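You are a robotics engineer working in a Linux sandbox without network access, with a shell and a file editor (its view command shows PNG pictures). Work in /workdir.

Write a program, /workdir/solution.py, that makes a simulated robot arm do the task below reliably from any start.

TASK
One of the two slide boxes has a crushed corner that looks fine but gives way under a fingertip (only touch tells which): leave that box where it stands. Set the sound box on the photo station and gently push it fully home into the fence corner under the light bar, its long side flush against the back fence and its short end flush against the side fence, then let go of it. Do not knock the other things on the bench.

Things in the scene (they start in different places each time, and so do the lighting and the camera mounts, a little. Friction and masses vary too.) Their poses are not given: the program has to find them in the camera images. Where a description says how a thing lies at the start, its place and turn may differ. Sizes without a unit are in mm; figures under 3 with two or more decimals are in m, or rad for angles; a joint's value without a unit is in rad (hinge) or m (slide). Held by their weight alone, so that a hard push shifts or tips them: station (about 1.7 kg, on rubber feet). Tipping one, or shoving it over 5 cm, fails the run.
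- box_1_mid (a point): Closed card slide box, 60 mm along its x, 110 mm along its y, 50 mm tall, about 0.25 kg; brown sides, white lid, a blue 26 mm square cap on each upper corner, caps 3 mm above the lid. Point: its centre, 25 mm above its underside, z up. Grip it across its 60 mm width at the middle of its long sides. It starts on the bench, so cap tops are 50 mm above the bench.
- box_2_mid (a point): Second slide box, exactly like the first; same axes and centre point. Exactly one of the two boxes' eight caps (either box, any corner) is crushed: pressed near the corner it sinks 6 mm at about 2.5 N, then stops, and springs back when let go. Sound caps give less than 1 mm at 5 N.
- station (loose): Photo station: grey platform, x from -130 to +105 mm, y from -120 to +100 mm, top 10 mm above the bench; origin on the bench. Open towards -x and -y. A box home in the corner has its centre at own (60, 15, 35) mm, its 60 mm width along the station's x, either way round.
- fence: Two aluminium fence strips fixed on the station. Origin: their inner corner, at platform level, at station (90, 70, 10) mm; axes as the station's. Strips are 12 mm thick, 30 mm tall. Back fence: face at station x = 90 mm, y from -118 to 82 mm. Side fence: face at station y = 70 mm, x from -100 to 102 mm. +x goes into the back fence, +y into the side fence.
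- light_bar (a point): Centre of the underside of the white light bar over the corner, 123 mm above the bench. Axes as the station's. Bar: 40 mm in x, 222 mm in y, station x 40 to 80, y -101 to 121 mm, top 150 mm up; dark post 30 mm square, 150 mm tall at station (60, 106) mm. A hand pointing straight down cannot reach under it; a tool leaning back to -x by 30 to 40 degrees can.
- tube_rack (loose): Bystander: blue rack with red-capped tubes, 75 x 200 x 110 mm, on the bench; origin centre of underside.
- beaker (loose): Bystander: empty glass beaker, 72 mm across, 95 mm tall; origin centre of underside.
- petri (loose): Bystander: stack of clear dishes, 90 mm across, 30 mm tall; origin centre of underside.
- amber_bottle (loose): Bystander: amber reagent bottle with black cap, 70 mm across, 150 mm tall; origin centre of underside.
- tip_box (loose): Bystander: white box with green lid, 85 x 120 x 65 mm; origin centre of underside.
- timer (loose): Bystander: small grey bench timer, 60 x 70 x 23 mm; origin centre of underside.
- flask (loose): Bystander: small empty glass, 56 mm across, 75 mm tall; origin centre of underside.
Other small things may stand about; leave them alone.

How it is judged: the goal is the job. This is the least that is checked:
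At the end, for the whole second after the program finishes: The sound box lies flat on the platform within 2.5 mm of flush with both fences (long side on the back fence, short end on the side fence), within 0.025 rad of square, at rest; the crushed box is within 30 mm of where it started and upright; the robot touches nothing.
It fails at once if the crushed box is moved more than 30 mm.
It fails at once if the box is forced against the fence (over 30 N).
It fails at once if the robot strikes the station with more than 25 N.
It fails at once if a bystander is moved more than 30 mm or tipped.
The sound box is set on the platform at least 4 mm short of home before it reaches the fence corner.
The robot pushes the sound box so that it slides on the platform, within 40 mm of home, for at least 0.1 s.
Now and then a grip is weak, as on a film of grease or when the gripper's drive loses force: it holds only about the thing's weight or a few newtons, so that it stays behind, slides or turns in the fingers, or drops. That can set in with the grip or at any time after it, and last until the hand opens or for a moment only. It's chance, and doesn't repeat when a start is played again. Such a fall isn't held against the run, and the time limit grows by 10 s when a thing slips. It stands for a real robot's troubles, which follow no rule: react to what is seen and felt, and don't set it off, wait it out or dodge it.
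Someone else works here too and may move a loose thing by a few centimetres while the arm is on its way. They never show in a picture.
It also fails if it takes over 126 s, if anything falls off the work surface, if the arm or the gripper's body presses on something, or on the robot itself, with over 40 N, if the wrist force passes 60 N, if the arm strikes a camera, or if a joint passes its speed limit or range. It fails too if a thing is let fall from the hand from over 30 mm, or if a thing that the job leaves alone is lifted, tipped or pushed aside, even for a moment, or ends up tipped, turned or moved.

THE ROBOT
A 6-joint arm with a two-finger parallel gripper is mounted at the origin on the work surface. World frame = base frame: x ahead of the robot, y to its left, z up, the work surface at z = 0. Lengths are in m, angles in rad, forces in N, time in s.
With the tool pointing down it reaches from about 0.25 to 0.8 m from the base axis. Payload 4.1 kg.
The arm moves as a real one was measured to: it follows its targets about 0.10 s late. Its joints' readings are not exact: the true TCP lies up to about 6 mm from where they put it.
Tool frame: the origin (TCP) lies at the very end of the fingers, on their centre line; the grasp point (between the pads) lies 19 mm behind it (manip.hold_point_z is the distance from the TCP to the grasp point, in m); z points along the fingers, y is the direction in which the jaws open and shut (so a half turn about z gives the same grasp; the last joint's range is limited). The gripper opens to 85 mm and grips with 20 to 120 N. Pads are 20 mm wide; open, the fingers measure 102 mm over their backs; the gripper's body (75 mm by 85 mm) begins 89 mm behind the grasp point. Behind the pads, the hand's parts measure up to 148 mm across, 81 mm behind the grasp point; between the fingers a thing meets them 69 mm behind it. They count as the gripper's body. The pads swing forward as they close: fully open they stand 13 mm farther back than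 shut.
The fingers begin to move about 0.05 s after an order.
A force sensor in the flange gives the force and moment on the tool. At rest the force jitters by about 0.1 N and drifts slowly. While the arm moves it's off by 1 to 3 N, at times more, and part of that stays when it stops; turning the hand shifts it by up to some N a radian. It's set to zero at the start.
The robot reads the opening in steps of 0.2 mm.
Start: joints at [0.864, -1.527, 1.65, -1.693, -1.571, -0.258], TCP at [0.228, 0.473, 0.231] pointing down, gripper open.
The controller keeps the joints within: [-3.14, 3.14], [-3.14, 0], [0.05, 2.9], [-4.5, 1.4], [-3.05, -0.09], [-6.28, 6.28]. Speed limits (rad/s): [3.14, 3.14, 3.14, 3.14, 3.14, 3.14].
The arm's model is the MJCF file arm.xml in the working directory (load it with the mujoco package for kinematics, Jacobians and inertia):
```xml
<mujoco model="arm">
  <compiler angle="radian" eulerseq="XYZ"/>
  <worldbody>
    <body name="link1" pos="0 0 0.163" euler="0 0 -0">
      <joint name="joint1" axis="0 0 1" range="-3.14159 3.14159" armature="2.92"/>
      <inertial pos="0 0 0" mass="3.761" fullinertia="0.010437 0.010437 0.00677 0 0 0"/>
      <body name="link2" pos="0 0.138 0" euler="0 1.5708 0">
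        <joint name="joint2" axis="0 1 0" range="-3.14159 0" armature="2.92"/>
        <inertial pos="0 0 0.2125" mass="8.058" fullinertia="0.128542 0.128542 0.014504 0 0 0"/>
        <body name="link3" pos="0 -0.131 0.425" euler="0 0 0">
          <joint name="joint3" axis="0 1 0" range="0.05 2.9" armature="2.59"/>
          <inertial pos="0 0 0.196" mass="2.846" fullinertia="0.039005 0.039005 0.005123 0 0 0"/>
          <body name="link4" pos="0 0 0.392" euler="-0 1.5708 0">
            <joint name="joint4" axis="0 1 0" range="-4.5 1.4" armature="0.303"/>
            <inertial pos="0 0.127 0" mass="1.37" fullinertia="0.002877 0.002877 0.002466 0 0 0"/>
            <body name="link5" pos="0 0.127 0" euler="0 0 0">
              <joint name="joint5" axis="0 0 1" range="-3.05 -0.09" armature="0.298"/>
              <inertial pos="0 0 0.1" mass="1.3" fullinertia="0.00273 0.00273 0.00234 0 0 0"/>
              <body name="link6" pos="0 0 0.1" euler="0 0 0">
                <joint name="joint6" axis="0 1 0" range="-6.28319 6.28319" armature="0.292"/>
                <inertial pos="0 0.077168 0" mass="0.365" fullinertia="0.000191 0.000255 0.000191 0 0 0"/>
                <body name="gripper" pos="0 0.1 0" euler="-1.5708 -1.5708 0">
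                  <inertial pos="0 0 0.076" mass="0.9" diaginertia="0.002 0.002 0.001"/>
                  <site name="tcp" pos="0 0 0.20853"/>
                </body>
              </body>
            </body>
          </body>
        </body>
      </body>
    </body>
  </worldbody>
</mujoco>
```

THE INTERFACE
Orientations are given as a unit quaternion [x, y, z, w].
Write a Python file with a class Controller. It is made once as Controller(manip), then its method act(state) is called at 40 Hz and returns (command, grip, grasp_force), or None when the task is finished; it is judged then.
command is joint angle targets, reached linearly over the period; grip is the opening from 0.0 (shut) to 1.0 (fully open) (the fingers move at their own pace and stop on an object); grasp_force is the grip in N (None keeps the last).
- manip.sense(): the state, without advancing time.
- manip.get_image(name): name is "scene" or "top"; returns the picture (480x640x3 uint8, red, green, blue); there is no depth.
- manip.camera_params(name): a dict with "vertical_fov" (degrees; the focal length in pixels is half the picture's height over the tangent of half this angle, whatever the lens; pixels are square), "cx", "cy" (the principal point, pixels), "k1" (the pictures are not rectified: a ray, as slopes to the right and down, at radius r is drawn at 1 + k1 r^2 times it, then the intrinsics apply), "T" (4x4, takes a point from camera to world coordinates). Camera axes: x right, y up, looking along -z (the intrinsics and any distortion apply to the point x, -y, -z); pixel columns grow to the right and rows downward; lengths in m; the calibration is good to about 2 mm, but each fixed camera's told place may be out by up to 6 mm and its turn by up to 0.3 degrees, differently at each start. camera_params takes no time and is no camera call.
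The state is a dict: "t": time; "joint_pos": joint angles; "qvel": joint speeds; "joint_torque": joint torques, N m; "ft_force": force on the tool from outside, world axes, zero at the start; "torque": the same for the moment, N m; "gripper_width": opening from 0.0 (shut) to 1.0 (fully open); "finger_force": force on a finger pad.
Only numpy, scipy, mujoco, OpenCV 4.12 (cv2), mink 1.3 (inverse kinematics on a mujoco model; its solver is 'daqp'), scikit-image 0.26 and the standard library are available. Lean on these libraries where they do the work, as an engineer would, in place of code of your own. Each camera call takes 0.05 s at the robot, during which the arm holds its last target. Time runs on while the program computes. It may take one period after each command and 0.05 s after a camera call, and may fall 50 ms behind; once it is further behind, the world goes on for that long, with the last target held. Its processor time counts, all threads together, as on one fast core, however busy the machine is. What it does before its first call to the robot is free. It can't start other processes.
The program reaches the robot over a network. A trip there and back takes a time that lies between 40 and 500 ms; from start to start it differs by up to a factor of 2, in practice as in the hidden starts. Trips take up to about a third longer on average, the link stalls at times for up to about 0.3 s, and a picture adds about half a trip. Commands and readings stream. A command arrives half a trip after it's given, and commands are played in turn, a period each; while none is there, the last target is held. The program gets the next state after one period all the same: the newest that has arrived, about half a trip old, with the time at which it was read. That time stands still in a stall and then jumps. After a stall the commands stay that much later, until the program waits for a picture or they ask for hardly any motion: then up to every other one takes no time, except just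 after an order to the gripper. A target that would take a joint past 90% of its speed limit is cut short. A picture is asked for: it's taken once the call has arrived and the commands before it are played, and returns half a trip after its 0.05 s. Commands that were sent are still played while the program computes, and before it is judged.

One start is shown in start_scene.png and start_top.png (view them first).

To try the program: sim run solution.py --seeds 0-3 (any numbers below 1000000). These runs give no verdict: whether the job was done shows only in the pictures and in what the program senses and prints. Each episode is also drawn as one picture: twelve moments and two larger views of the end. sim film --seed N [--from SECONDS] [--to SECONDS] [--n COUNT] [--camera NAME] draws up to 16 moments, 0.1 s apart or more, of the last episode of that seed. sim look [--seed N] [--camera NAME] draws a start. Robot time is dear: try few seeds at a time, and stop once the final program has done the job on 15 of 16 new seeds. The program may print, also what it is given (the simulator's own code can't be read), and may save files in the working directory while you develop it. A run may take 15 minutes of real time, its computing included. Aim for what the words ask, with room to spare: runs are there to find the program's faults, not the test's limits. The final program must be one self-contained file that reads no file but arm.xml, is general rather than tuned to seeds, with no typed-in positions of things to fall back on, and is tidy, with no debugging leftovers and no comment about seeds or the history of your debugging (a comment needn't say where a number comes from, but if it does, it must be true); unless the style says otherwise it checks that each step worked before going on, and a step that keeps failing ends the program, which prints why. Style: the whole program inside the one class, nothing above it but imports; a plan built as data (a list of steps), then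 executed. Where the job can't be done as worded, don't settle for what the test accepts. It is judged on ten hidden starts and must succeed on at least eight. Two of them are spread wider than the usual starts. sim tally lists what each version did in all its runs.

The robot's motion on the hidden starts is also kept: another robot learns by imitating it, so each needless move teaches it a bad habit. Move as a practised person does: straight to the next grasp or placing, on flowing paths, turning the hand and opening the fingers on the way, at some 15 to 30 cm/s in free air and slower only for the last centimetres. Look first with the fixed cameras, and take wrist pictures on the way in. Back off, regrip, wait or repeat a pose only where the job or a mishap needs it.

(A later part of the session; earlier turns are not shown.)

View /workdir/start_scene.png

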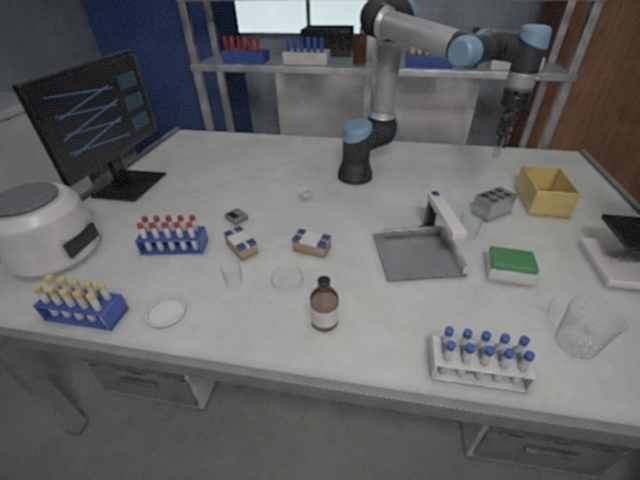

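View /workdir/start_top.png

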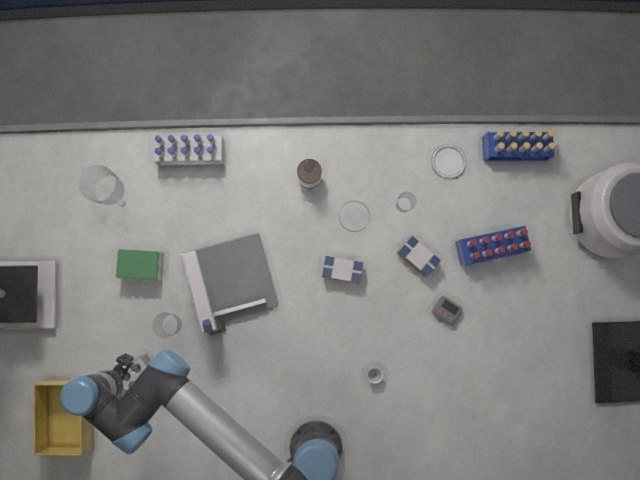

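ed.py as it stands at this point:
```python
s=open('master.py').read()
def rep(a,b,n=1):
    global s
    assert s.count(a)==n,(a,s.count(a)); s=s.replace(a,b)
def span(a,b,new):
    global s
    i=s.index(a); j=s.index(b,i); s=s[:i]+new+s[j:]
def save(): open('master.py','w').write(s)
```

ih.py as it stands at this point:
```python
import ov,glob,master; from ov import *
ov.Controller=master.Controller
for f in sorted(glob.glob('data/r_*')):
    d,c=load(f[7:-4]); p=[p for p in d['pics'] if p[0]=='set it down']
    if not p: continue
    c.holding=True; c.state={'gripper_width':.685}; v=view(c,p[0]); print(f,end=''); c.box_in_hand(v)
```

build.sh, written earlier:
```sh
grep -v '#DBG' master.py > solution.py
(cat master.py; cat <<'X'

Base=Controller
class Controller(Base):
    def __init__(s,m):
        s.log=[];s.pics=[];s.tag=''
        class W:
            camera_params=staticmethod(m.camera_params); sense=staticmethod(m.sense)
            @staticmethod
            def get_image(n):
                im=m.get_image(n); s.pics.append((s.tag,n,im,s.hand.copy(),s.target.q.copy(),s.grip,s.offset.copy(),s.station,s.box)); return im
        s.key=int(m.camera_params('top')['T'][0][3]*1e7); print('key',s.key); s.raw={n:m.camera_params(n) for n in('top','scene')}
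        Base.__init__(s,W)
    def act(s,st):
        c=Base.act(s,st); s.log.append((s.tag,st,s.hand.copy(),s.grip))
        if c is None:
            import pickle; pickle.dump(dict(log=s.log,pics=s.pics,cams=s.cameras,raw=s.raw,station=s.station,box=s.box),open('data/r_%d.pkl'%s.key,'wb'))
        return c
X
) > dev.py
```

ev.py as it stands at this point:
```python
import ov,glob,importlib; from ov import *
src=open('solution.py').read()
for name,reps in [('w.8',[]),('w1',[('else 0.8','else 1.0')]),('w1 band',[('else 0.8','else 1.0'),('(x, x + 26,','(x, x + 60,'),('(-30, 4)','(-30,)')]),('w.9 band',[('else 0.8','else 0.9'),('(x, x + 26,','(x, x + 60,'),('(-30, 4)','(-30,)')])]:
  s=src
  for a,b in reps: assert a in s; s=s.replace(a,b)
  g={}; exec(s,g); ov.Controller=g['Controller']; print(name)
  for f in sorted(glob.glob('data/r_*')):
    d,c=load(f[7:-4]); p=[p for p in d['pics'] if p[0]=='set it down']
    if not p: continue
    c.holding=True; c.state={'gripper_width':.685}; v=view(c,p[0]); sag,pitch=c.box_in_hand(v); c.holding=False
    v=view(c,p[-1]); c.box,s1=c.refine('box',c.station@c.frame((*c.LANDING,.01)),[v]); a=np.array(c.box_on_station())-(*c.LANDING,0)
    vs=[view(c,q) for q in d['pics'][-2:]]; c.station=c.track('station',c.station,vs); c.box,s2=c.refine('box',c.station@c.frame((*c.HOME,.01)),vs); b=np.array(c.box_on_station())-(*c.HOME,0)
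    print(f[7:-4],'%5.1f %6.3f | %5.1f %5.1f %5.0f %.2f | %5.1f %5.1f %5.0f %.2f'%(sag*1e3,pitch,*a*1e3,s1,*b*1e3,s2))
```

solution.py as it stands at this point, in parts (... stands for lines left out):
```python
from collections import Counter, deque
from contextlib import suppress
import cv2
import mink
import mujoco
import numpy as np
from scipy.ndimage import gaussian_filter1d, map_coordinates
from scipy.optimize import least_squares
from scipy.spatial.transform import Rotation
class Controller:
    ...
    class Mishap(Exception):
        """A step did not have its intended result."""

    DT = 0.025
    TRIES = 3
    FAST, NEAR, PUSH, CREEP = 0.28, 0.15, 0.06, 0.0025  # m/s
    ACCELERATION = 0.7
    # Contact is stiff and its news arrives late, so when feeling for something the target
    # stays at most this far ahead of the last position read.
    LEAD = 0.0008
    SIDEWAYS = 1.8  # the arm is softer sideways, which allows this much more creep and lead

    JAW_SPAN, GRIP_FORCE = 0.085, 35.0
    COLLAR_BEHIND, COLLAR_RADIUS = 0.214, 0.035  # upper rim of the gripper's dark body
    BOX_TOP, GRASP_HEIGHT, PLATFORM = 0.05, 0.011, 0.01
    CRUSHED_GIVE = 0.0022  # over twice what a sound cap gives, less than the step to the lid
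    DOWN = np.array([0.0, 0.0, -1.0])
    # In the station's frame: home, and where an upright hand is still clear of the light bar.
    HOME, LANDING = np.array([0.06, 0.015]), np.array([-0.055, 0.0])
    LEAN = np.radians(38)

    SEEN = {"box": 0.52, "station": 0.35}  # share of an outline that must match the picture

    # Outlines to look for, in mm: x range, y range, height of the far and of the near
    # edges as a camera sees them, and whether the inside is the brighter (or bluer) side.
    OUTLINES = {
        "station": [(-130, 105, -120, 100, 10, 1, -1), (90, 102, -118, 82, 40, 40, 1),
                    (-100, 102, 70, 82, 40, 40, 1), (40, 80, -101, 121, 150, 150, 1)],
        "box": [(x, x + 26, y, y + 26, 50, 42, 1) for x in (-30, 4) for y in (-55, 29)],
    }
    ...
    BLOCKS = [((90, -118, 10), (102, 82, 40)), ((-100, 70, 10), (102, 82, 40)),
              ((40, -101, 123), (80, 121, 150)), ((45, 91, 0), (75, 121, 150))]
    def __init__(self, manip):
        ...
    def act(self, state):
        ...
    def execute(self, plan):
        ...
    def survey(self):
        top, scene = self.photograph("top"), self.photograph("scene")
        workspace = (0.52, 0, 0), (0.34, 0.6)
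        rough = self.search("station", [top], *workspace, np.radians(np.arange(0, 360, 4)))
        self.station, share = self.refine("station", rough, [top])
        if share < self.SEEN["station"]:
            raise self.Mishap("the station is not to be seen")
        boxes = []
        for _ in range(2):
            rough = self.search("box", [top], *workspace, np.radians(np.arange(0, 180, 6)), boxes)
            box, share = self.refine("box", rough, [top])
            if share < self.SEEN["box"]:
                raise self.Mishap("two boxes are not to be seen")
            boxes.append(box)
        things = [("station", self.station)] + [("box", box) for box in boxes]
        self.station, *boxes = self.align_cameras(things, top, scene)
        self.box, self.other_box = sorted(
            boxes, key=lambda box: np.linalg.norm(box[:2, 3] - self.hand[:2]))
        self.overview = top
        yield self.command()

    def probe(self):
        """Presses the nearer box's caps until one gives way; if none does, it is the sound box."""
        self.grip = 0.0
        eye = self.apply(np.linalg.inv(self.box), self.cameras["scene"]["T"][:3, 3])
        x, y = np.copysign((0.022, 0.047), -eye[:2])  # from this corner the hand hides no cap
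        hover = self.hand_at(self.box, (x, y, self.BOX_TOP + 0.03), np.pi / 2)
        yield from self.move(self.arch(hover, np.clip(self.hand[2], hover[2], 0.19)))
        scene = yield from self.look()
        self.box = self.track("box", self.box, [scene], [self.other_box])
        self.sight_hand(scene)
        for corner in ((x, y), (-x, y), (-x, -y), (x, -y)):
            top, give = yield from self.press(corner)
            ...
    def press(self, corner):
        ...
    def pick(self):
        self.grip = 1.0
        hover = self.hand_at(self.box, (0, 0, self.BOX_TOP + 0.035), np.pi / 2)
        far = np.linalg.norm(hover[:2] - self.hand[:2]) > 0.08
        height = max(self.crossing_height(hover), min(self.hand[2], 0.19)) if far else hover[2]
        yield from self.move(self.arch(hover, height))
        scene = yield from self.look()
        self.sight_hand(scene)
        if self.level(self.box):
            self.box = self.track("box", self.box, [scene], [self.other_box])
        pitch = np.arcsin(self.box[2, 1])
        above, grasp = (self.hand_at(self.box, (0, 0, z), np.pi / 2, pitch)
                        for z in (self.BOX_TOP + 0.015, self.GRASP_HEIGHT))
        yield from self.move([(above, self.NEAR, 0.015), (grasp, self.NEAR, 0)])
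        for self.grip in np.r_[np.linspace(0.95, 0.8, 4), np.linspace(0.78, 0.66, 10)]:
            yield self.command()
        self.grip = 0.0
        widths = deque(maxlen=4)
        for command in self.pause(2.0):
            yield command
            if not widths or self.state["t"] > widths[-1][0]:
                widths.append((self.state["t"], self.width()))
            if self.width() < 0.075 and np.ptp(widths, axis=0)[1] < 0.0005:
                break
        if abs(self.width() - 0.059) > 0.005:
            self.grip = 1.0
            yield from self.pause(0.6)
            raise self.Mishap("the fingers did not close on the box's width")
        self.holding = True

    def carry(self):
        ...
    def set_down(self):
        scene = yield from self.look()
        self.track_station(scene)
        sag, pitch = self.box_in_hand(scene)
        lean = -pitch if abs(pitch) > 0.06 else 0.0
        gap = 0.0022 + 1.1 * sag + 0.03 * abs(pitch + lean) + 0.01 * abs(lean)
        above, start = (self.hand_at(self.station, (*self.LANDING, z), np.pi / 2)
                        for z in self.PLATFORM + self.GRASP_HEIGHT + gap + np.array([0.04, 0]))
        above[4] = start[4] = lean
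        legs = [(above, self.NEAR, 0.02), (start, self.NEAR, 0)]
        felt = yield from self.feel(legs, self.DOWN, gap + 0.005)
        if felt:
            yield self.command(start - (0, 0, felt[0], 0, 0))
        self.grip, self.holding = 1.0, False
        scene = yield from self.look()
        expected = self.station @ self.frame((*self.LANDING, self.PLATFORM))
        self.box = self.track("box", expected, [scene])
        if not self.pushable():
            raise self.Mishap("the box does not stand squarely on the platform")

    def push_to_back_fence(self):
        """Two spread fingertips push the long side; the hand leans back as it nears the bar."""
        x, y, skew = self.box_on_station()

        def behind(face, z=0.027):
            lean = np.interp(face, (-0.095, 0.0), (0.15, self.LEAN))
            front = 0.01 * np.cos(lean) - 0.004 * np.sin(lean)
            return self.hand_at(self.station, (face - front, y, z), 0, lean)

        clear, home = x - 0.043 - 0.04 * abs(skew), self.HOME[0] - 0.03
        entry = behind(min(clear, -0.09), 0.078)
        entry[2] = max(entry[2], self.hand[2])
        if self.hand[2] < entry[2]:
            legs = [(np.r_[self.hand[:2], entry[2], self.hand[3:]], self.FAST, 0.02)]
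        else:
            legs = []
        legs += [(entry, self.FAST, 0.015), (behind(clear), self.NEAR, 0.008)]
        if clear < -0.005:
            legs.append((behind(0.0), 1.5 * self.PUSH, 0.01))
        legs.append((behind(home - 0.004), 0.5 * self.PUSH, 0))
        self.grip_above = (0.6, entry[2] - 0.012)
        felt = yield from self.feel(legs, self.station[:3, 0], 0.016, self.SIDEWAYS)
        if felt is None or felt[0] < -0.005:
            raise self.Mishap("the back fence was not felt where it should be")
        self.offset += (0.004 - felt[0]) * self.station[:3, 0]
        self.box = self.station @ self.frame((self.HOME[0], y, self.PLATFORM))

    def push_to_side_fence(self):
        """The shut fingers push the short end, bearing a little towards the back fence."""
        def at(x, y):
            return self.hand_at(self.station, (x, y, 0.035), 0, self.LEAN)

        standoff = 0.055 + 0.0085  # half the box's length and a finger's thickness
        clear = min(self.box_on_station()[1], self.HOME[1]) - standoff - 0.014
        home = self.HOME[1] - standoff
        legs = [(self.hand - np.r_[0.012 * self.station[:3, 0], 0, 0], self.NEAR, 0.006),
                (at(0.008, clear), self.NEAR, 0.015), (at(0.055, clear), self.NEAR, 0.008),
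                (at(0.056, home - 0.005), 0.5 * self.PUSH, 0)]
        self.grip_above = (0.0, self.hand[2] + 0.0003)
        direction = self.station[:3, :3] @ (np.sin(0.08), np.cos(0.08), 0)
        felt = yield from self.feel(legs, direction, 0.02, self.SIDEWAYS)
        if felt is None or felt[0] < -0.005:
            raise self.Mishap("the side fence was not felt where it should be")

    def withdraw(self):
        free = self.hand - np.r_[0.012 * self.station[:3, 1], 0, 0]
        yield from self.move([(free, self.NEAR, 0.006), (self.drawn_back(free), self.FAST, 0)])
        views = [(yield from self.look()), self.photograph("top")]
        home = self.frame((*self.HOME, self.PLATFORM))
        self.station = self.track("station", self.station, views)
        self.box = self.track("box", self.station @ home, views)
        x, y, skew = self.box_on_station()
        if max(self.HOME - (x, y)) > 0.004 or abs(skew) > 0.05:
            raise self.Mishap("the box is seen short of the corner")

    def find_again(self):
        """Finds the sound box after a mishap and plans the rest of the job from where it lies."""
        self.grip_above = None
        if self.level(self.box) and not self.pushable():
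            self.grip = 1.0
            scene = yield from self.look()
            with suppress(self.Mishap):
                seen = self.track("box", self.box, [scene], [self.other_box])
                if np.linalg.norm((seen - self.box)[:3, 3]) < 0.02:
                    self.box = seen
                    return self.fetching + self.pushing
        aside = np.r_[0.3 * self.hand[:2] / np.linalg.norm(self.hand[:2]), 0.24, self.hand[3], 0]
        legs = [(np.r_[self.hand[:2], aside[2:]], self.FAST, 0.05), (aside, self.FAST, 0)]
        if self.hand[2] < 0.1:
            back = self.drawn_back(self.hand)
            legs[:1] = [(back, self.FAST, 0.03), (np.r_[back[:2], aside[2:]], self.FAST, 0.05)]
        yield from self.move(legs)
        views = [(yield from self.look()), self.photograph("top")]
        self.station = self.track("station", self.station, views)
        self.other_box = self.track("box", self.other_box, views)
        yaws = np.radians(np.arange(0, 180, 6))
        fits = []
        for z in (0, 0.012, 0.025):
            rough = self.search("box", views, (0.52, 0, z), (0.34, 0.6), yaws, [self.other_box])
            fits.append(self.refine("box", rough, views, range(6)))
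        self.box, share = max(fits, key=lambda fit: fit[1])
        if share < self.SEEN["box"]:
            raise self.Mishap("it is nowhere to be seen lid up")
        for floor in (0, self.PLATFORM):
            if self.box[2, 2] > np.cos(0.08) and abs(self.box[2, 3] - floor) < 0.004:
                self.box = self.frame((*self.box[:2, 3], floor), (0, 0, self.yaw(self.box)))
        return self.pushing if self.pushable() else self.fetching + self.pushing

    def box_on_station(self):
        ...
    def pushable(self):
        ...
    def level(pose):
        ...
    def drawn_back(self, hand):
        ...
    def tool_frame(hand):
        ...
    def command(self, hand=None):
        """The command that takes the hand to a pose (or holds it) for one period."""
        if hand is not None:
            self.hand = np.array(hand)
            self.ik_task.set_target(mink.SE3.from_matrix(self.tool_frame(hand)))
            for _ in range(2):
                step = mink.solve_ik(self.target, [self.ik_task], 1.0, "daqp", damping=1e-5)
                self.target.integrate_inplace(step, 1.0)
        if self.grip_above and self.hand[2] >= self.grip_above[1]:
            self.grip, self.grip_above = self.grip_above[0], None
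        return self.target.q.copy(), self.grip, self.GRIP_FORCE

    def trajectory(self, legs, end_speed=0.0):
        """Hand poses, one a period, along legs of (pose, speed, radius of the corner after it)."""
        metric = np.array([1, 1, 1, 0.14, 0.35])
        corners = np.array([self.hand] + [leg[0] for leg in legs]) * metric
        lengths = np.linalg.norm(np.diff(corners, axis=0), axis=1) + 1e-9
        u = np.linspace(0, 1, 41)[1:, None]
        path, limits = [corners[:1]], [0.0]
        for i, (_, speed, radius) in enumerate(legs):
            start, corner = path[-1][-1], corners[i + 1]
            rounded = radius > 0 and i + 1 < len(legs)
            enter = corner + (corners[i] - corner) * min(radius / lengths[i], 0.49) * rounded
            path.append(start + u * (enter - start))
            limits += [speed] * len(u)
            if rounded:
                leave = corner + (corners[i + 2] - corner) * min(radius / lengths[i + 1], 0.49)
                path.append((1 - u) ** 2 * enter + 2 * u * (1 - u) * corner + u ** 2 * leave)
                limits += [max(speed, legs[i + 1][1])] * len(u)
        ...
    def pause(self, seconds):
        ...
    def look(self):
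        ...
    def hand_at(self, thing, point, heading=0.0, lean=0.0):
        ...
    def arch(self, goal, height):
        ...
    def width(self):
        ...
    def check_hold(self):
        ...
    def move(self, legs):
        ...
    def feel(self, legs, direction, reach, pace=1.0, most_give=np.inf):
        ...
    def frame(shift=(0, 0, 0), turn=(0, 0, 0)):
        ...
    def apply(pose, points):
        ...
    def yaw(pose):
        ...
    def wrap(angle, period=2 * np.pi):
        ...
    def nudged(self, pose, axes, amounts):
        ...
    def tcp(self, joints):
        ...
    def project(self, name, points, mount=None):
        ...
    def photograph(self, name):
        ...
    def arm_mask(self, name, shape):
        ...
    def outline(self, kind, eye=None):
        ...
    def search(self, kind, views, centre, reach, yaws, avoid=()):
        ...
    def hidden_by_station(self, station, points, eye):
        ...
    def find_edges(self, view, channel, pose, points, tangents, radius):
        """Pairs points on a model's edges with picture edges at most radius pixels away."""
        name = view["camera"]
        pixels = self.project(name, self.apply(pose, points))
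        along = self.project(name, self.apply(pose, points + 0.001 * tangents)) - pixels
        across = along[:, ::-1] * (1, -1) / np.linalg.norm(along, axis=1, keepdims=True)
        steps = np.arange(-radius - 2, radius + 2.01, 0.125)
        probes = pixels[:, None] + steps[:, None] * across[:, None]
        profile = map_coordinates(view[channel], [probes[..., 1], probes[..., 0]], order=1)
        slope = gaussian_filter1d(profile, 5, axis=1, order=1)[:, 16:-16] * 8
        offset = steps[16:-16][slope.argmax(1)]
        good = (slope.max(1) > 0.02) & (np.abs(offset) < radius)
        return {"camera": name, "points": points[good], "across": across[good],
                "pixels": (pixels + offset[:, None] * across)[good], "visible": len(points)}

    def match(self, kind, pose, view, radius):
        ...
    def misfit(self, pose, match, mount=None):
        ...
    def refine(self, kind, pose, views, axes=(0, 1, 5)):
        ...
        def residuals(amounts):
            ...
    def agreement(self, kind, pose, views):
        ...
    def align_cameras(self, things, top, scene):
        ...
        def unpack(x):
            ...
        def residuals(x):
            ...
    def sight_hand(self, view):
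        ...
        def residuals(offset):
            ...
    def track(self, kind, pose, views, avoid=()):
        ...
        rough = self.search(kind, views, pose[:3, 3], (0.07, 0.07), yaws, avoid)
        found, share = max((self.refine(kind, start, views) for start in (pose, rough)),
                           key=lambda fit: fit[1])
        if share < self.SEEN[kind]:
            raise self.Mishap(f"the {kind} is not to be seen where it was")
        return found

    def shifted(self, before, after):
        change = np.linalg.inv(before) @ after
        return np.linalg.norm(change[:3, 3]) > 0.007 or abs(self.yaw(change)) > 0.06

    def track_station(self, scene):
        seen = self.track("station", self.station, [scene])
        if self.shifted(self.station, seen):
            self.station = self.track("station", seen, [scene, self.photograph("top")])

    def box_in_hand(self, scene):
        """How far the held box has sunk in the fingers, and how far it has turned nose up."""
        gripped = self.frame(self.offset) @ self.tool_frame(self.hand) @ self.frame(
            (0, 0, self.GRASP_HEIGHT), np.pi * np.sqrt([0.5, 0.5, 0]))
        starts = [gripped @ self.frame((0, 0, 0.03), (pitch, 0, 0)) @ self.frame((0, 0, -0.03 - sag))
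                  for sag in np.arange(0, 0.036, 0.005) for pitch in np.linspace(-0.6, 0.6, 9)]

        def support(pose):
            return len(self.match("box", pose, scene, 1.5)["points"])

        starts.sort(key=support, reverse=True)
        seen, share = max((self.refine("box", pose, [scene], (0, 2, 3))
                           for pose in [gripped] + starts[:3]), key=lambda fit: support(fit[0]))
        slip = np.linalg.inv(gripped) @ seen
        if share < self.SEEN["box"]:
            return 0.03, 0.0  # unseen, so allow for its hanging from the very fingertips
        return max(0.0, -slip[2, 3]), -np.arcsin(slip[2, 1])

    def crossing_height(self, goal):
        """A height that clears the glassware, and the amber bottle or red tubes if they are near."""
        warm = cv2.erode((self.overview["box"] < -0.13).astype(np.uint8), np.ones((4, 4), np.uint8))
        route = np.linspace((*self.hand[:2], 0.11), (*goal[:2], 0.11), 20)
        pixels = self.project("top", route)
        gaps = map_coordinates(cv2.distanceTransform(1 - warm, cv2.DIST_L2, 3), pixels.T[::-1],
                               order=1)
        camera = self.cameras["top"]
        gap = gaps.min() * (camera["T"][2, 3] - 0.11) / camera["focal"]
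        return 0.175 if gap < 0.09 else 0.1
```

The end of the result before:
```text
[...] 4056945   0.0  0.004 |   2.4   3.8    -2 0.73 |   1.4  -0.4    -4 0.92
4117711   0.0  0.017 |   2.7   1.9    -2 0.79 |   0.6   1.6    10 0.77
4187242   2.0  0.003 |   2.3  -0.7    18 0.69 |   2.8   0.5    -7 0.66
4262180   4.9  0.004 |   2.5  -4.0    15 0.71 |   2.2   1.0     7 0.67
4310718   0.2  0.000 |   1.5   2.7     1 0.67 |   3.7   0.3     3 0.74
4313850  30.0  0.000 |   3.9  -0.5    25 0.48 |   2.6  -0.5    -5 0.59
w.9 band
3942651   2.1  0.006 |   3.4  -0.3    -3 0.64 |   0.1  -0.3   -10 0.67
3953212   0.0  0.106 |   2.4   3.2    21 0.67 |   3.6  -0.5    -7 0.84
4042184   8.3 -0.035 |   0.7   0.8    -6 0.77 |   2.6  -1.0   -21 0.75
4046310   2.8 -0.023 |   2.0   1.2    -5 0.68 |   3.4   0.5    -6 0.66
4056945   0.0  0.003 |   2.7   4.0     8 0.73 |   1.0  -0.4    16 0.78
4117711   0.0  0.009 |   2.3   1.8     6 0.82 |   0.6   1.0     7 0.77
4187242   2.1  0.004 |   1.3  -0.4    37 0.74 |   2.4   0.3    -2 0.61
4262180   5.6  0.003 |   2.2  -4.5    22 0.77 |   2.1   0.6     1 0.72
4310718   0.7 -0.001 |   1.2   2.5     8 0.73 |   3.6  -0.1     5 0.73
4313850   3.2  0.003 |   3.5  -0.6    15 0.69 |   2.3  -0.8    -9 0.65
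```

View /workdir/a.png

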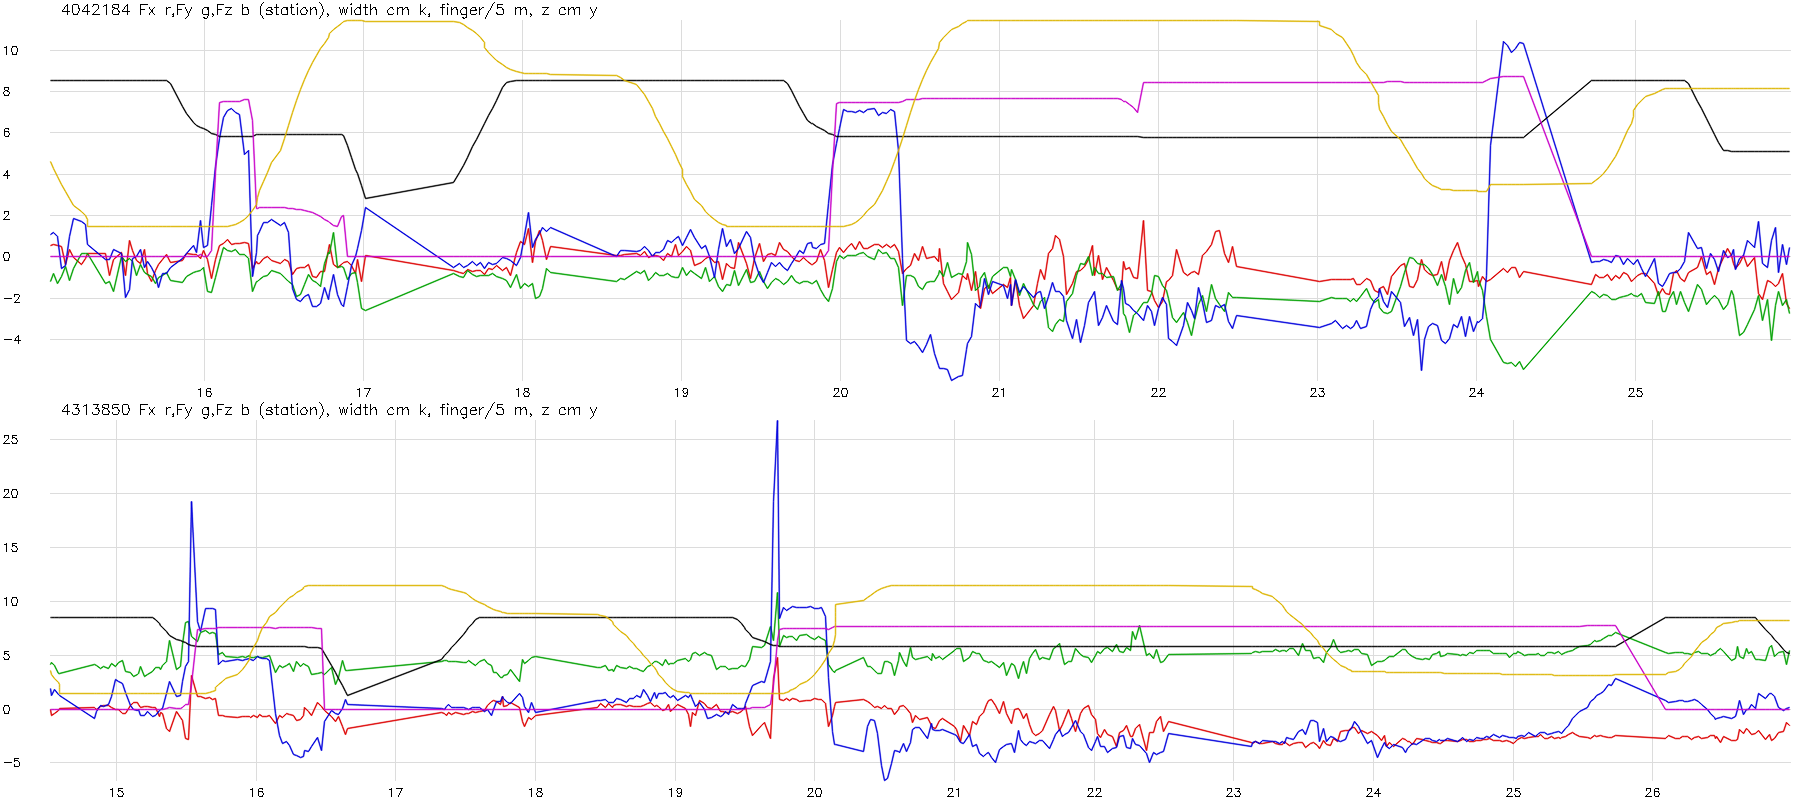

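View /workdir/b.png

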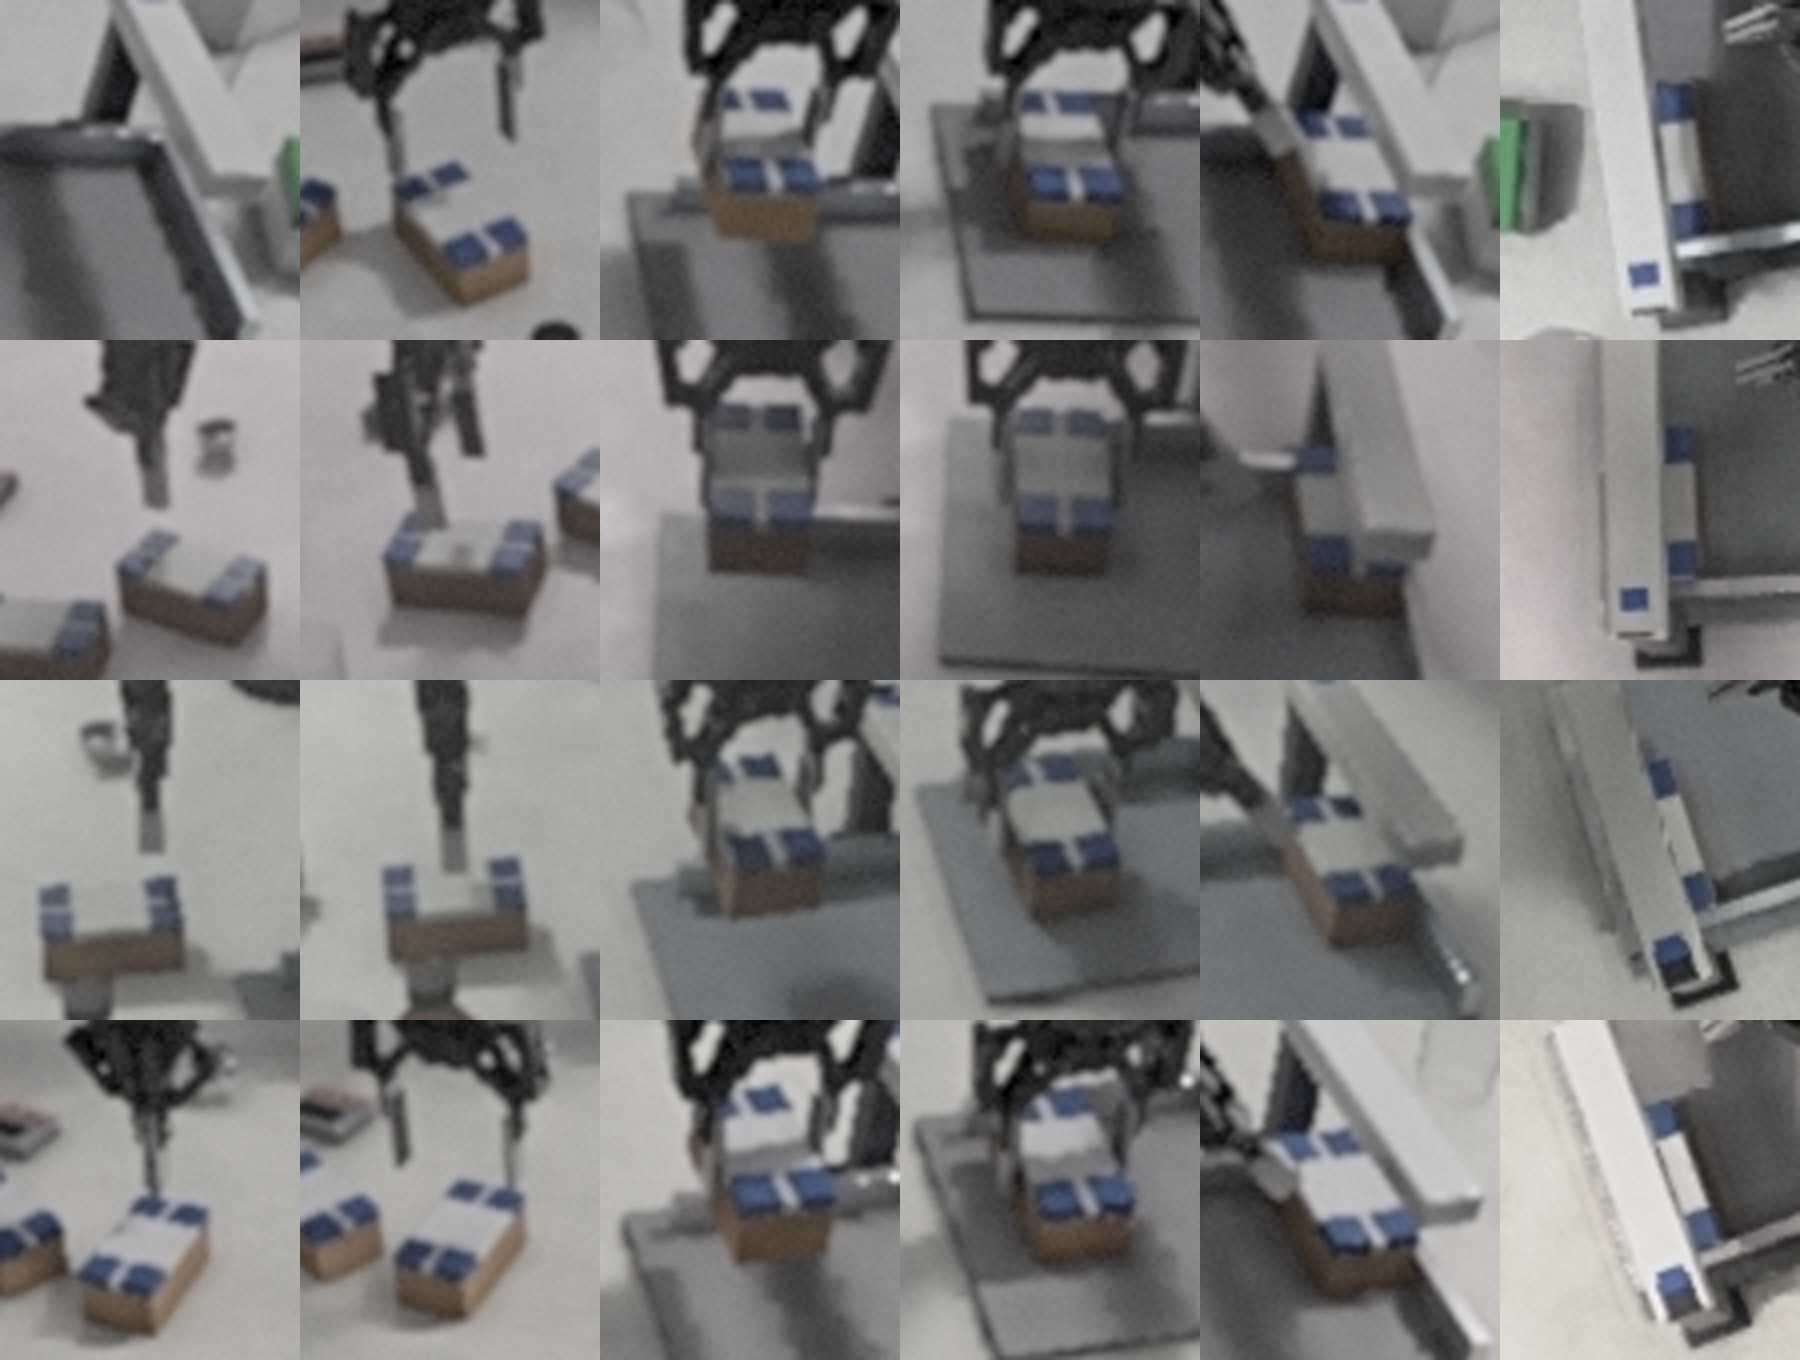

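```bash
cd /workdir; python - <<'E'
from ed import *
span("    def box_in_hand","    def crossing_height",'''    def box_in_hand(self, scene):
        """How far the held box has sunk in the fingers, and how far it has turned nose up."""
        pivot = 0.032  # height of the pads' middle on the box
        pads = self.frame(self.offset) @ scene["tool"] @ self.frame(
            (0, 0, self.GRASP_HEIGHT - pivot), np.pi * np.sqrt([0.5, 0.5, 0]))
        eye = self.apply(np.linalg.inv(pads), self.cameras["scene"]["T"][:3, 3])
        points, normals = self.outline("box", eye)
        astride = np.array([points + 0.003 * normals, points - 0.003 * normals]) - (0, 0, pivot)
        slides = np.array([(x, 0, -sag) for x in np.linspace(-0.006, 0.006, 5)
                           for sag in np.arange(-0.006, 0.04, 0.0015)])
        options = []
        for pitch in np.linspace(-0.8, 0.8, 41):
            turned = pads @ self.frame(turn=(pitch, 0, 0))
            pixels = self.project("scene", self.apply(turned, astride[:, None] + slides[:, None]))
            inside, outside = map_coordinates(scene["box"], [pixels[..., 1], pixels[..., 0]], order=1)
            votes = np.tanh((inside - outside) / 0.1).mean(1)
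            options.append((votes.max(), -slides[votes.argmax(), 2], pitch))
        votes, sag, pitch = max(options)
        print('   in hand', round(sag*1e3,1), round(pitch,2), round(votes,2))  #DBG
        if votes < 0.2:
            return 0.03, 0.0  # unseen, so allow for its hanging from the very fingertips
        return max(sag, 0.0), pitch

''')
span("        for self.grip in","    def carry",'''        for _ in range(2):
            yield from self.shut()
            print('   width', self.width(), self.state['finger_force'])  #DBG
            on_box = abs(self.width() - 0.059) < 0.005
            if on_box and self.state["finger_force"] > self.GRIP_FORCE / 2:
                self.holding = True
                return
            self.grip = 1.0
            yield from self.pause(0.7)
            if not on_box:
                break
        raise self.Mishap("the fingers got no firm hold across the box")

    def shut(self):
        """Closes the fingers until they have come to rest on something, or found nothing."""
        self.grip = 0.0
        width, since = self.width(), self.state["t"]
        for command in self.pause(2.0):
            yield command
            if self.state["finger_force"] < 0.5 or abs(self.width() - width) > 0.0005:
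                width, since = self.width(), self.state["t"]
            if self.width() < 0.05 or self.state["t"] - since > 0.07:
                return

''')
rep("0.085, 35.0","0.085, 24.0")
rep('''        lean = -pitch if abs(pitch) > 0.06 else 0.0
        gap = 0.0022 + 1.1 * sag + 0.03 * abs(pitch + lean) + 0.01 * abs(lean)
''','''        lean = -pitch if abs(pitch) > 0.06 else 0.0  # levels a box that has turned in the fingers
        gap = 0.002 + 1.3 * sag + 0.04 * abs(pitch + lean) + 0.015 * abs(lean)
''')
rep("self.DOWN, gap + 0.005)","self.DOWN, gap + 0.005, self.SOFT)")
rep("self.SIDEWAYS","self.SOFT",2)
rep("SIDEWAYS = 1.8  # the arm is softer sideways, which allows this much more creep and lead","SOFT = 1.8  # contact through a held or pushed box is softer and allows this much more of both")
rep("stays at most this far ahead","creeps, and stays at most this far ahead")
span("        if self.level(self.box) and not self.pushable():","        aside =",'''        if self.level(self.box) and not self.pushable():
            # A box lost from the hand has mostly stayed behind, or come down on the platform.
            self.grip = 1.0
            scene = yield from self.look()
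            left, landed = self.box, self.station @ self.frame((*self.LANDING, self.PLATFORM))
            with suppress(self.Mishap):
                self.box = self.track("box", left, [scene], [self.other_box])
                if np.linalg.norm((self.box - left)[:3, 3]) < 0.025:
                    return self.fetching + self.pushing
            with suppress(self.Mishap):
                self.track_station(scene)
                self.box = self.track("box", landed, [scene], [self.other_box])
                if self.pushable():
                    return self.pushing
''')
save()
E
sh build.sh; python ih.py; python - <<'E'
s=open('ev.py').read()
a=s.index("[('w.8'");b=s.index(":\n  s=src")
s=s[:a]+"[('log',[]),('lin',[('np.log(grey + 40)','grey / bench.mean()')])]"+s[b:]
s=s.replace("    vs=[","    e=max(c.refine('box',c.search('box',[v],(.5,-.2,0),(.12,.15),np.arange(0,3.14,.1),[b0]),[v])[1] for b0 in [c.search('box',[v],(.52,-.25,0),(.2,.17),np.arange(0,3.14,.1))])\n    vs=[").replace("*b*1e3,s2))","*b*1e3,s2),'false %.2f'%e,[round(c.agreement('station',c.station,[w]),2) for w in vs])")
open('ev.py','w').write(s)
E
python ev.py
```

```text
data/r_3942651.pkl   in hand -0.0 0.04 0.58
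data/r_3953212.pkl   in hand -0.0 -0.04 0.45
data/r_4042184.pkl   in hand 6.0 0.0 0.64
data/r_4046310.pkl   in hand -0.0 0.0 0.69
data/r_4056945.pkl   in hand -3.0 -0.04 0.73
data/r_4117711.pkl   in hand -3.0 -0.08 0.61
data/r_4187242.pkl   in hand -0.0 0.04 0.63
data/r_4262180.pkl   in hand 4.5 -0.04 0.58
data/r_4310718.pkl   in hand -1.5 -0.04 0.64
data/r_4313850.pkl   in hand 1.5 0.04 0.43
log
3942651   0.0  0.040 |   1.6  -0.1    18 0.62 |  -0.9  -0.3    -6 0.66 false 0.42 [0.57, 0.68]
3953212   0.0 -0.040 |   2.3   3.3     9 0.77 |   3.3  -0.5    -6 0.86 false 0.40 [0.58, 0.92]
4042184   6.0  0.000 |   1.2   0.5   -18 0.70 |   2.9  -1.3   -34 0.70 false 0.44 [0.69, 0.87]
4046310   0.0  0.000 |   0.7   1.5    -2 0.67 |   4.8   0.2    -2 0.56 false 0.44 [0.61, 0.75]
4056945   0.0 -0.040 |   3.0   3.9    12 0.68 |   1.2  -0.3    23 0.79 false 0.44 [0.5, 0.77]
4117711   0.0 -0.080 |   2.3   1.5     9 0.79 |   0.7   0.8     6 0.78 false 0.44 [0.66, 0.95]
4187242   0.0  0.040 |   0.9  -0.4    39 0.74 |   1.7   0.1    13 0.60 false 0.42 [0.8, 0.71]
4262180   4.5 -0.040 |   2.0  -4.4    45 0.74 |   1.8   0.4     8 0.61 false 0.38 [0.41, 0.66]
4310718   0.0 -0.040 |   1.7   2.7    -8 0.78 |   3.5  -0.2     8 0.72 false 0.40 [0.64, 0.71]
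4313850   1.5  0.040 |   5.4  -0.6   -31 0.63 |   1.9  -0.9   -14 0.72 false 0.42 [0.63, 0.84]
lin
3942651   0.0  0.040 |   1.6  -0.1    18 0.62 |  -1.3  -0.2    -5 0.66 false 0.42 [0.55, 0.69]
3953212   0.0 -0.040 |   2.3   3.3     9 0.77 |   3.2  -0.5    -6 0.87 false 0.40 [0.58, 0.9]
4042184   6.0  0.000 |   1.2   0.5   -18 0.70 |   2.8  -1.2   -33 0.72 false 0.44 [0.68, 0.9]
4046310   0.0  0.000 |   0.7   1.5    -2 0.67 |   4.9   0.1    -4 0.56 false 0.44 [0.64, 0.74]
4056945   0.0 -0.040 |   3.0   3.9    12 0.68 |   0.8  -0.4    18 0.85 false 0.44 [0.53, 0.82]
4117711   0.0 -0.080 |   2.3   1.5     9 0.79 |   0.5   0.7     5 0.78 false 0.44 [0.68, 0.94]
4187242   0.0  0.040 |   0.9  -0.4    39 0.74 |   1.6   0.2    14 0.60 false 0.42 [0.8, 0.7]
4262180   4.5 -0.040 |   2.0  -4.4    45 0.74 |   1.9   0.3     8 0.61 false 0.38 [0.4, 0.67]
4310718   0.0 -0.040 |   1.7   2.7    -8 0.78 |   2.8  -0.2    18 0.78 false 0.40 [0.65, 0.71]
4313850   1.5  0.040 |   5.4  -0.6   -31 0.63 |   1.8  -0.8   -14 0.72 false 0.42 [0.64, 0.87]
```

```bash
cd /workdir; python - <<'E'
from ed import *
rep("np.log(grey + 40)","grey / bench.mean()")
rep("abs(pitch) > 0.06","abs(pitch) > 0.1")
rep("options.append((votes.max(), ","options.append((votes.max() - 0.15 * abs(pitch), ")
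rep("(slope.max(1) > 0.02)","(slope.max(1) > self.EDGE[channel])")
rep('''    SEEN = {"box": 0.52, "station": 0.35}''','''    EDGE = {"box": 0.035, "station": 0.02}  # least contrast per pixel
    SEEN = {"box": 0.42, "station": 0.35}''')
span("    def track_station","    def box_in_hand",'''    def track_station(self, scene):
        """Keeps the station's pose if the scene camera confirms it, else asks both cameras."""
        with suppress(self.Mishap):
            change = np.linalg.inv(self.station) @ self.track("station", self.station, [scene])
            if np.linalg.norm(change[:3, 3]) < 0.005 and abs(self.yaw(change)) < 0.03:
                return
        self.station = self.track("station", self.station, [scene, self.photograph("top")])

''')
span("    def shifted","    def track_station","")
rep("abs(skew) > 0.05","abs(skew) > 0.07"); rep("TRIES = 3","TRIES = 4")
save()
s=open('ev.py').read()
a=s.index("[('log'");b=s.index(":\n  s=src")
s=s[:a]+"""[(t,[('"box": 0.035','"box": '+t)]) for t in('0.03','0.04')]"""+s[b:]
open('ev.py','w').write(s)
E
sh build.sh; python ev.py
cat > drop.txt <<'E'

Logged=Controller
class Controller(Logged):
    n=0
    def command(s,hand=None):
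        q,g,f=Logged.command(s,hand)
        if s.holding and s.n<6:
            d=np.linalg.norm(s.hand[:2]-s.apply(s.station,(-.07,0,0))[:2])
            if s.n or (d<[.01,.06,.11,.04][s.key%4] and s.hand[2]>.09): s.n+=1; g=.85; print('inject',round(d,3)) if s.n==1 else 0
        return q,g,f
E
cat dev.py drop.txt > drop.py; sim run drop.py --seeds 11-14 | grep -v -e collar -e 'gap to'
```

```text
0.03
3942651   0.0  0.000 |   1.6  -0.1    18 0.62 |  -1.3  -0.1   -13 0.64 false 0.40 [0.55, 0.69]
3953212   0.0  0.000 |   2.0   3.2    20 0.41 |   2.8  -0.4   -13 0.49 false 0.40 [0.58, 0.9]
4042184   6.0  0.000 |   1.7   0.5   -27 0.70 |   2.8  -0.9   -33 0.68 false 0.44 [0.68, 0.9]
4046310   0.0  0.000 |   3.1   1.3   -51 0.61 |   4.9   0.0    -4 0.56 false 0.44 [0.64, 0.74]
4056945   0.0 -0.040 |   2.6   3.8     9 0.71 |   0.8  -0.4    18 0.85 false 0.42 [0.53, 0.82]
4117711   0.0 -0.040 |   3.5   1.5     6 0.70 |   0.4   0.6     2 0.74 false 0.40 [0.68, 0.94]
4187242   0.0  0.000 |   0.9  -0.4    42 0.66 |  -0.2   1.0    42 0.47 false 0.38 [0.8, 0.7]
4262180   4.5  0.000 |   2.0  -4.5    42 0.68 |   2.1   0.1     4 0.58 false 0.35 [0.4, 0.67]
4310718   0.0 -0.040 |   1.6   2.8     6 0.61 |   2.0   0.2     3 0.48 false 0.38 [0.65, 0.71]
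4313850   3.0  0.000 |   5.3  -0.7    46 0.27 |   1.9  -0.6   -14 0.45 false 0.40 [0.64, 0.87]
0.04
3942651   0.0  0.000 |   5.4  -0.4   -40 0.50 |  -0.7  -0.2    -7 0.45 false 0.38 [0.55, 0.69]
3953212   0.0  0.000 |   0.1   2.9    34 0.09 |   5.6   3.3    54 0.16 false 0.31 [0.58, 0.9]
4042184   6.0  0.000 |   2.0   0.5   -42 0.57 |   2.8  -1.0   -34 0.61 false 0.42 [0.68, 0.9]
4046310   0.0  0.000 |   3.4   1.2   -56 0.58 |   4.9  -0.2     0 0.53 false 0.44 [0.64, 0.74]
4056945   0.0 -0.040 |   3.1   3.8    10 0.53 |   0.6  -0.2    23 0.74 false 0.42 [0.53, 0.82]
4117711   0.0 -0.040 |   3.1   1.6   -14 0.65 |   0.4   0.7     2 0.61 false 0.33 [0.68, 0.94]
4187242   0.0  0.000 |   1.1  -0.5    45 0.58 |  -0.3   0.5    37 0.38 false 0.38 [0.8, 0.7]
4262180   4.5  0.000 |   4.5  -4.4   -25 0.54 |   1.8   0.3    -3 0.44 false 0.29 [0.4, 0.67]
4310718   0.0 -0.040 |   0.1   2.8    -7 0.49 |   0.4   0.6    -1 0.21 false 0.25 [0.65, 0.71]
4313850   3.0  0.000 |  -0.1  -2.5   -42 0.03 |   0.7  -0.4   -28 0.11 false 0.38 [0.64, 0.87]
seed 11: ran (38.15 s, 0.38 s of it while the program computed)
  peaks (forces smoothed over 0.04 s; joint_speed as a share of its limit): {'wrist_N': 12.34, 'joint_speed': 0.49}
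  printed:
    key 4012267
    0.0 survey the bench
       [array([0.534, 0.143, 1.609]), array([ 0.567, -0.106,  0.859]), array([ 0.58 , -0.271,  2.901])]
    1.4 feel for the crushed corner
       track box [-0.9  0.   0. ] 0.002 0.58
       felt 3.37 give 0.06 z 53.1 pads 2.2
       felt 0.67 give 0.06 z 53.4 pads 2.2
       felt 0.38 give 0.16 z 54.1 pads 2.6
       felt 1.31 give 0.09 z 54.0 pads 2.0
    14.6 pick up the sound box
       track box [ 1.8 -0.1  0. ] -0.018 0.53
       width 0.05855444964871195 27.944196313619614
    17.7 carry it to the station
    inject 0.039
    19.3 set it down
       track station [-0.7 -1.2  0. ] 0.016 0.57
       in hand 24.0 0.0 0.19
    Could not set it down: the box slipped out of the fingers.
    20.2 find the box again
       track box [0. 0. 0.] 0.0 0.0
       track station [-0.7 -1.2  0. ] 0.016 0.58
       track box [  4.1 -36.9   0. ] -0.148 0.65
    20.3 push it to the back fence
       felt 3.28 give 163.23 z 30.8 pads 3.6
    27.9 push it to the side fence
       felt 9.3 give 14.21 z 39.2 pads 2.4
    34.1 withdraw and check
       track station [-0.7  0.8  0. ] 0.006 0.68
       track box [-0.  3.  0.] -0.006 0.65
       final 3.0 -0.1 -0.006
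    The sound box is home in the fence corner.
seed 12: ran (45.63 s, 0.52 s of it while the program computed)
  peaks (forces smoothed over 0.04 s; joint_speed as a share of its limit): {'wrist_N': 21.11, 'joint_speed': 0.53}
  printed:
    key 4138530
    0.0 survey the bench
       [array([0.6  , 0.275, 1.67 ]), array([ 0.445, -0.156,  0.208]), array([ 0.68 , -0.178,  2.805])]
    1.2 feel for the crushed corner
       track box [-0.3 -0.3  0. ] -0.014 0.71
       felt 3.79 give 0.05 z 52.7 pads 2.2
       felt 2.78 give 2.21 z 50.9 pads 0.6
    11.1 pick up the sound box
       track box [ 0.3 -0.2  0. ] -0.003 0.78
       width 0.05855444964871195 28.671701587736607
    14.6 carry it to the station
    inject 0.105
    17.0 set it down
       track station [-0.1 -0.6  0. ] 0.01 0.64
       in hand 24.0 0.0 0.14
    Could not set it down: the box slipped out of the fingers.
    17.1 find the box again
       track box [40.  76.7  0. ] 0.485 0.15
       track station [-0.2 -0.6  0. ] 0.01 0.65
       track box [ 11.7 -67.5   0. ] 0.206 0.45
       track station [-0.1 -0.2  0. ] 0.002 0.78
       track box [-1.4  0.4  0. ] -0.027 0.84
       again [[-0.292 -0.956  0.013  0.626]
     [ 0.94  -0.289 -0.181  0.129]
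     [ 0.177 -0.041  0.983  0.007]
     [ 0.     0.     0.     1.   ]] 0.8229166666666666
    20.5 pick up the sound box
       width 0.06260538641686182 23.73409351101145
    25.6 carry it to the station
    26.7 set it down
       track station [-0.3  1.   0. ] -0.006 0.69
       in hand -1.5 -0.04 0.7
       felt -1.65 give 51.92 z 29.4 pads 26.3
       track box [-1.1  3.4  0. ] 0.016 0.63
    28.6 push it to the back fence
       felt 6.88 give 119.05 z 29.9 pads 2.5
    36.7 push it to the side fence
       felt 8.42 give 13.42 z 38.4 pads 2.8
    42.0 withdraw and check
       track station [-0.4  1.1  0. ] -0.005 0.77
       track box [0.6 4.  0. ] -0.002 0.54
       final 3.9 -1.0 -0.002
    The sound box is home in the fence corner.
seed 13: ran (42.93 s, 1.18 s of it while the program computed)
  peaks (forces smoothed over 0.04 s; joint_speed as a share of its limit): {'wrist_N': 18.13, 'joint_speed': 0.53}; upsets: ['box_1 was moved 32 mm at 10.2 s']
  printed:
    key 4285524
    0.0 survey the bench
       [array([0.505, 0.222, 1.701]), array([ 0.405, -0.096,  0.222]), array([ 0.678, -0.189,  2.019])]
    1.1 feel for the crushed corner
       track box [1. 1. 0.] -0.004 0.75
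       felt 4.77 give 0.05 z 51.7 pads 2.2
       felt 0.59 give 0.05 z 52.1 pads 2.2
       felt 2.85 give 2.24 z 50.4 pads 0.6
    12.3 pick up the sound box
       track box [-16.7 -26.9   0. ] 0.014 0.82
       width 0.0587385831381733 28.72686043381691
    16.4 carry it to the station
    inject 0.009
    18.8 set it down
       track station [-0.6  0.8  0. ] -0.008 0.5
       in hand 22.5 0.0 0.28
    Could not set it down: the box slipped out of the fingers.
    19.4 find the box again
       track box [0. 0. 0.] 0.0 0.0
       track station [-0.5  0.6  0. ] -0.006 0.55
       track box [13.2 -7.9  0. ] -0.032 0.65
    19.5 push it to the back fence
       felt 3.43 give 132.62 z 29.4 pads 2.7
    26.4 push it to the side fence
       felt 8.54 give 24.4 z 37.8 pads 2.7
    32.0 withdraw and check
       track station [-1.   0.7  0. ] 0.001 0.65
       track box [0.1 1.3 0. ] -0.033 0.4
    Could not withdraw and check: the box is not to be seen where it was.
    33.1 find the box again
       track station [ 0.4 -0.2  0. ] 0.002 0.6
       track box [-1.6 -1.4  0. ] -0.042 0.75
       again [[ 0.541 -0.334  0.772  0.477]
     [ 0.186  0.943  0.277 -0.491]
     [-0.82  -0.006  0.572  0.009]
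     [ 0.     0.     0.     1.   ]] 0.3125
    Could not find the box again: it is nowhere to be seen lid up.
    36.6 find the box again
       track station [ 0. -0.  0.] -0.0 0.59
       track box [-0.1 -0.1  0. ] -0.0 0.74
       again [[ 0.73  -0.294  0.617  0.508]
     [ 0.197  0.955  0.222 -0.475]
     [-0.655 -0.041  0.755  0.02 ]
     [ 0.     0.     0.     1.   ]] 0.3125
    Could not find the box again: it is nowhere to be seen lid up.
    37.8 find the box again
       track station [0.1 0.  0. ] -0.001 0.59
       track box [-0.1  0.1  0. ] 0.002 0.75
       again [[ 0.476 -0.368  0.799  0.475]
     [ 0.167  0.93   0.329 -0.494]
     [-0.863 -0.023  0.504  0.012]
     [ 0.     0.     0.     1.   ]] 0.3333333333333333
    Could not find the box again: it is nowhere to be seen lid up.
    39.1 find the box again
       track station [-0.1 -0.1  0. ] 0.001 0.59
       track box [ 0.1 -0.   0. ] -0.0 0.74
       again [[ 0.499 -0.364  0.787  0.476]
     [ 0.148  0.93   0.336 -0.495]
     [-0.854 -0.051  0.518  0.012]
     [ 0.     0.     0.     1.   ]] 0.3229166666666667
    Could not find the box again: it is nowhere to be seen lid up.
    Giving up after 4 tries.
seed 14: stopped at 41.98 s: the arm or the gripper's body pressed on something with over 40 N (gripper body/arm wrist3 on station_c3) (41.98 s, 0.53 s of it while the program computed)
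  peaks (forces smoothed over 0.04 s; joint_speed as a share of its limit): {'wrist_N': 47.89, 'joint_speed': 0.53}
  printed:
    key 4254199
    0.0 survey the bench
       [array([0.634, 0.263, 1.95 ]), array([ 0.614, -0.021,  3.093]), array([ 0.548, -0.256,  3.02 ])]
    1.3 feel for the crushed corner
       track box [-3.1 -0.7  0. ] 0.017 0.75
       felt 2.79 give 0.12 z 53.7 pads 2.4
       felt 0.62 give 0.09 z 54.2 pads 1.8
       felt 1.11 give 0.1 z 54.2 pads 2.6
       felt 1.49 give 0.07 z 53.8 pads 2.2
    14.2 pick up the sound box
       track box [0.2 0.  0. ] -0.005 0.7
       width 0.05855444964871195 27.915774509310722
    17.3 carry it to the station
    inject 0.035
    19.1 set it down
       track station [-10.5  -2.8   0. ] 0.001 0.51
       track station [-10.6  -3.1   0. ] 0.001 0.53
       in hand 15.0 0.0 0.04
    Could not set it down: the box slipped out of the fingers.
    20.3 find the box again
       track box [ 77.5 -21.4   0. ] 0.559 0.04
       track station [-0.1  0.4  0. ] 0.001 0.5
       track box [ 16.6 -20.6   0. ] 0.025 0.62
    20.5 push it to the back fence
       felt 1.55 give 147.48 z 30.7 pads 2.4
    27.1 push it to the side fence
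       felt 3.4 give 21.12 z 39.0 pads 2.6
    31.2 withdraw and check
       track station [9.8 2.9 0. ] -0.0 0.58
       track box [-10.8  -1.6   0. ] -0.007 0.37
    Could not withdraw and check: the box is not to be seen where it was.
    32.3 find the box again
       track station [ 0.5 -0.1  0. ] 0.001 0.58
       track box [0.1 0.  0. ] -0.001 0.78
       again [[-0.346 -0.938  0.025  0.595]
     [ 0.926 -0.345 -0.151  0.32 ]
     [ 0.15  -0.029  0.988  0.021]
     [ 0.     0.     0.     1.   ]] 0.6481481481481481
    36.6 pick up the sound box
seed 11 drawn, picture: /workdir/pics/film_24_11.png
seed 12 drawn, picture: /workdir/pics/film_24_12.png
seed 13 drawn, picture: /workdir/pics/film_24_13.png
seed 14 drawn, picture: /workdir/pics/film_24_14.png
4 run
```

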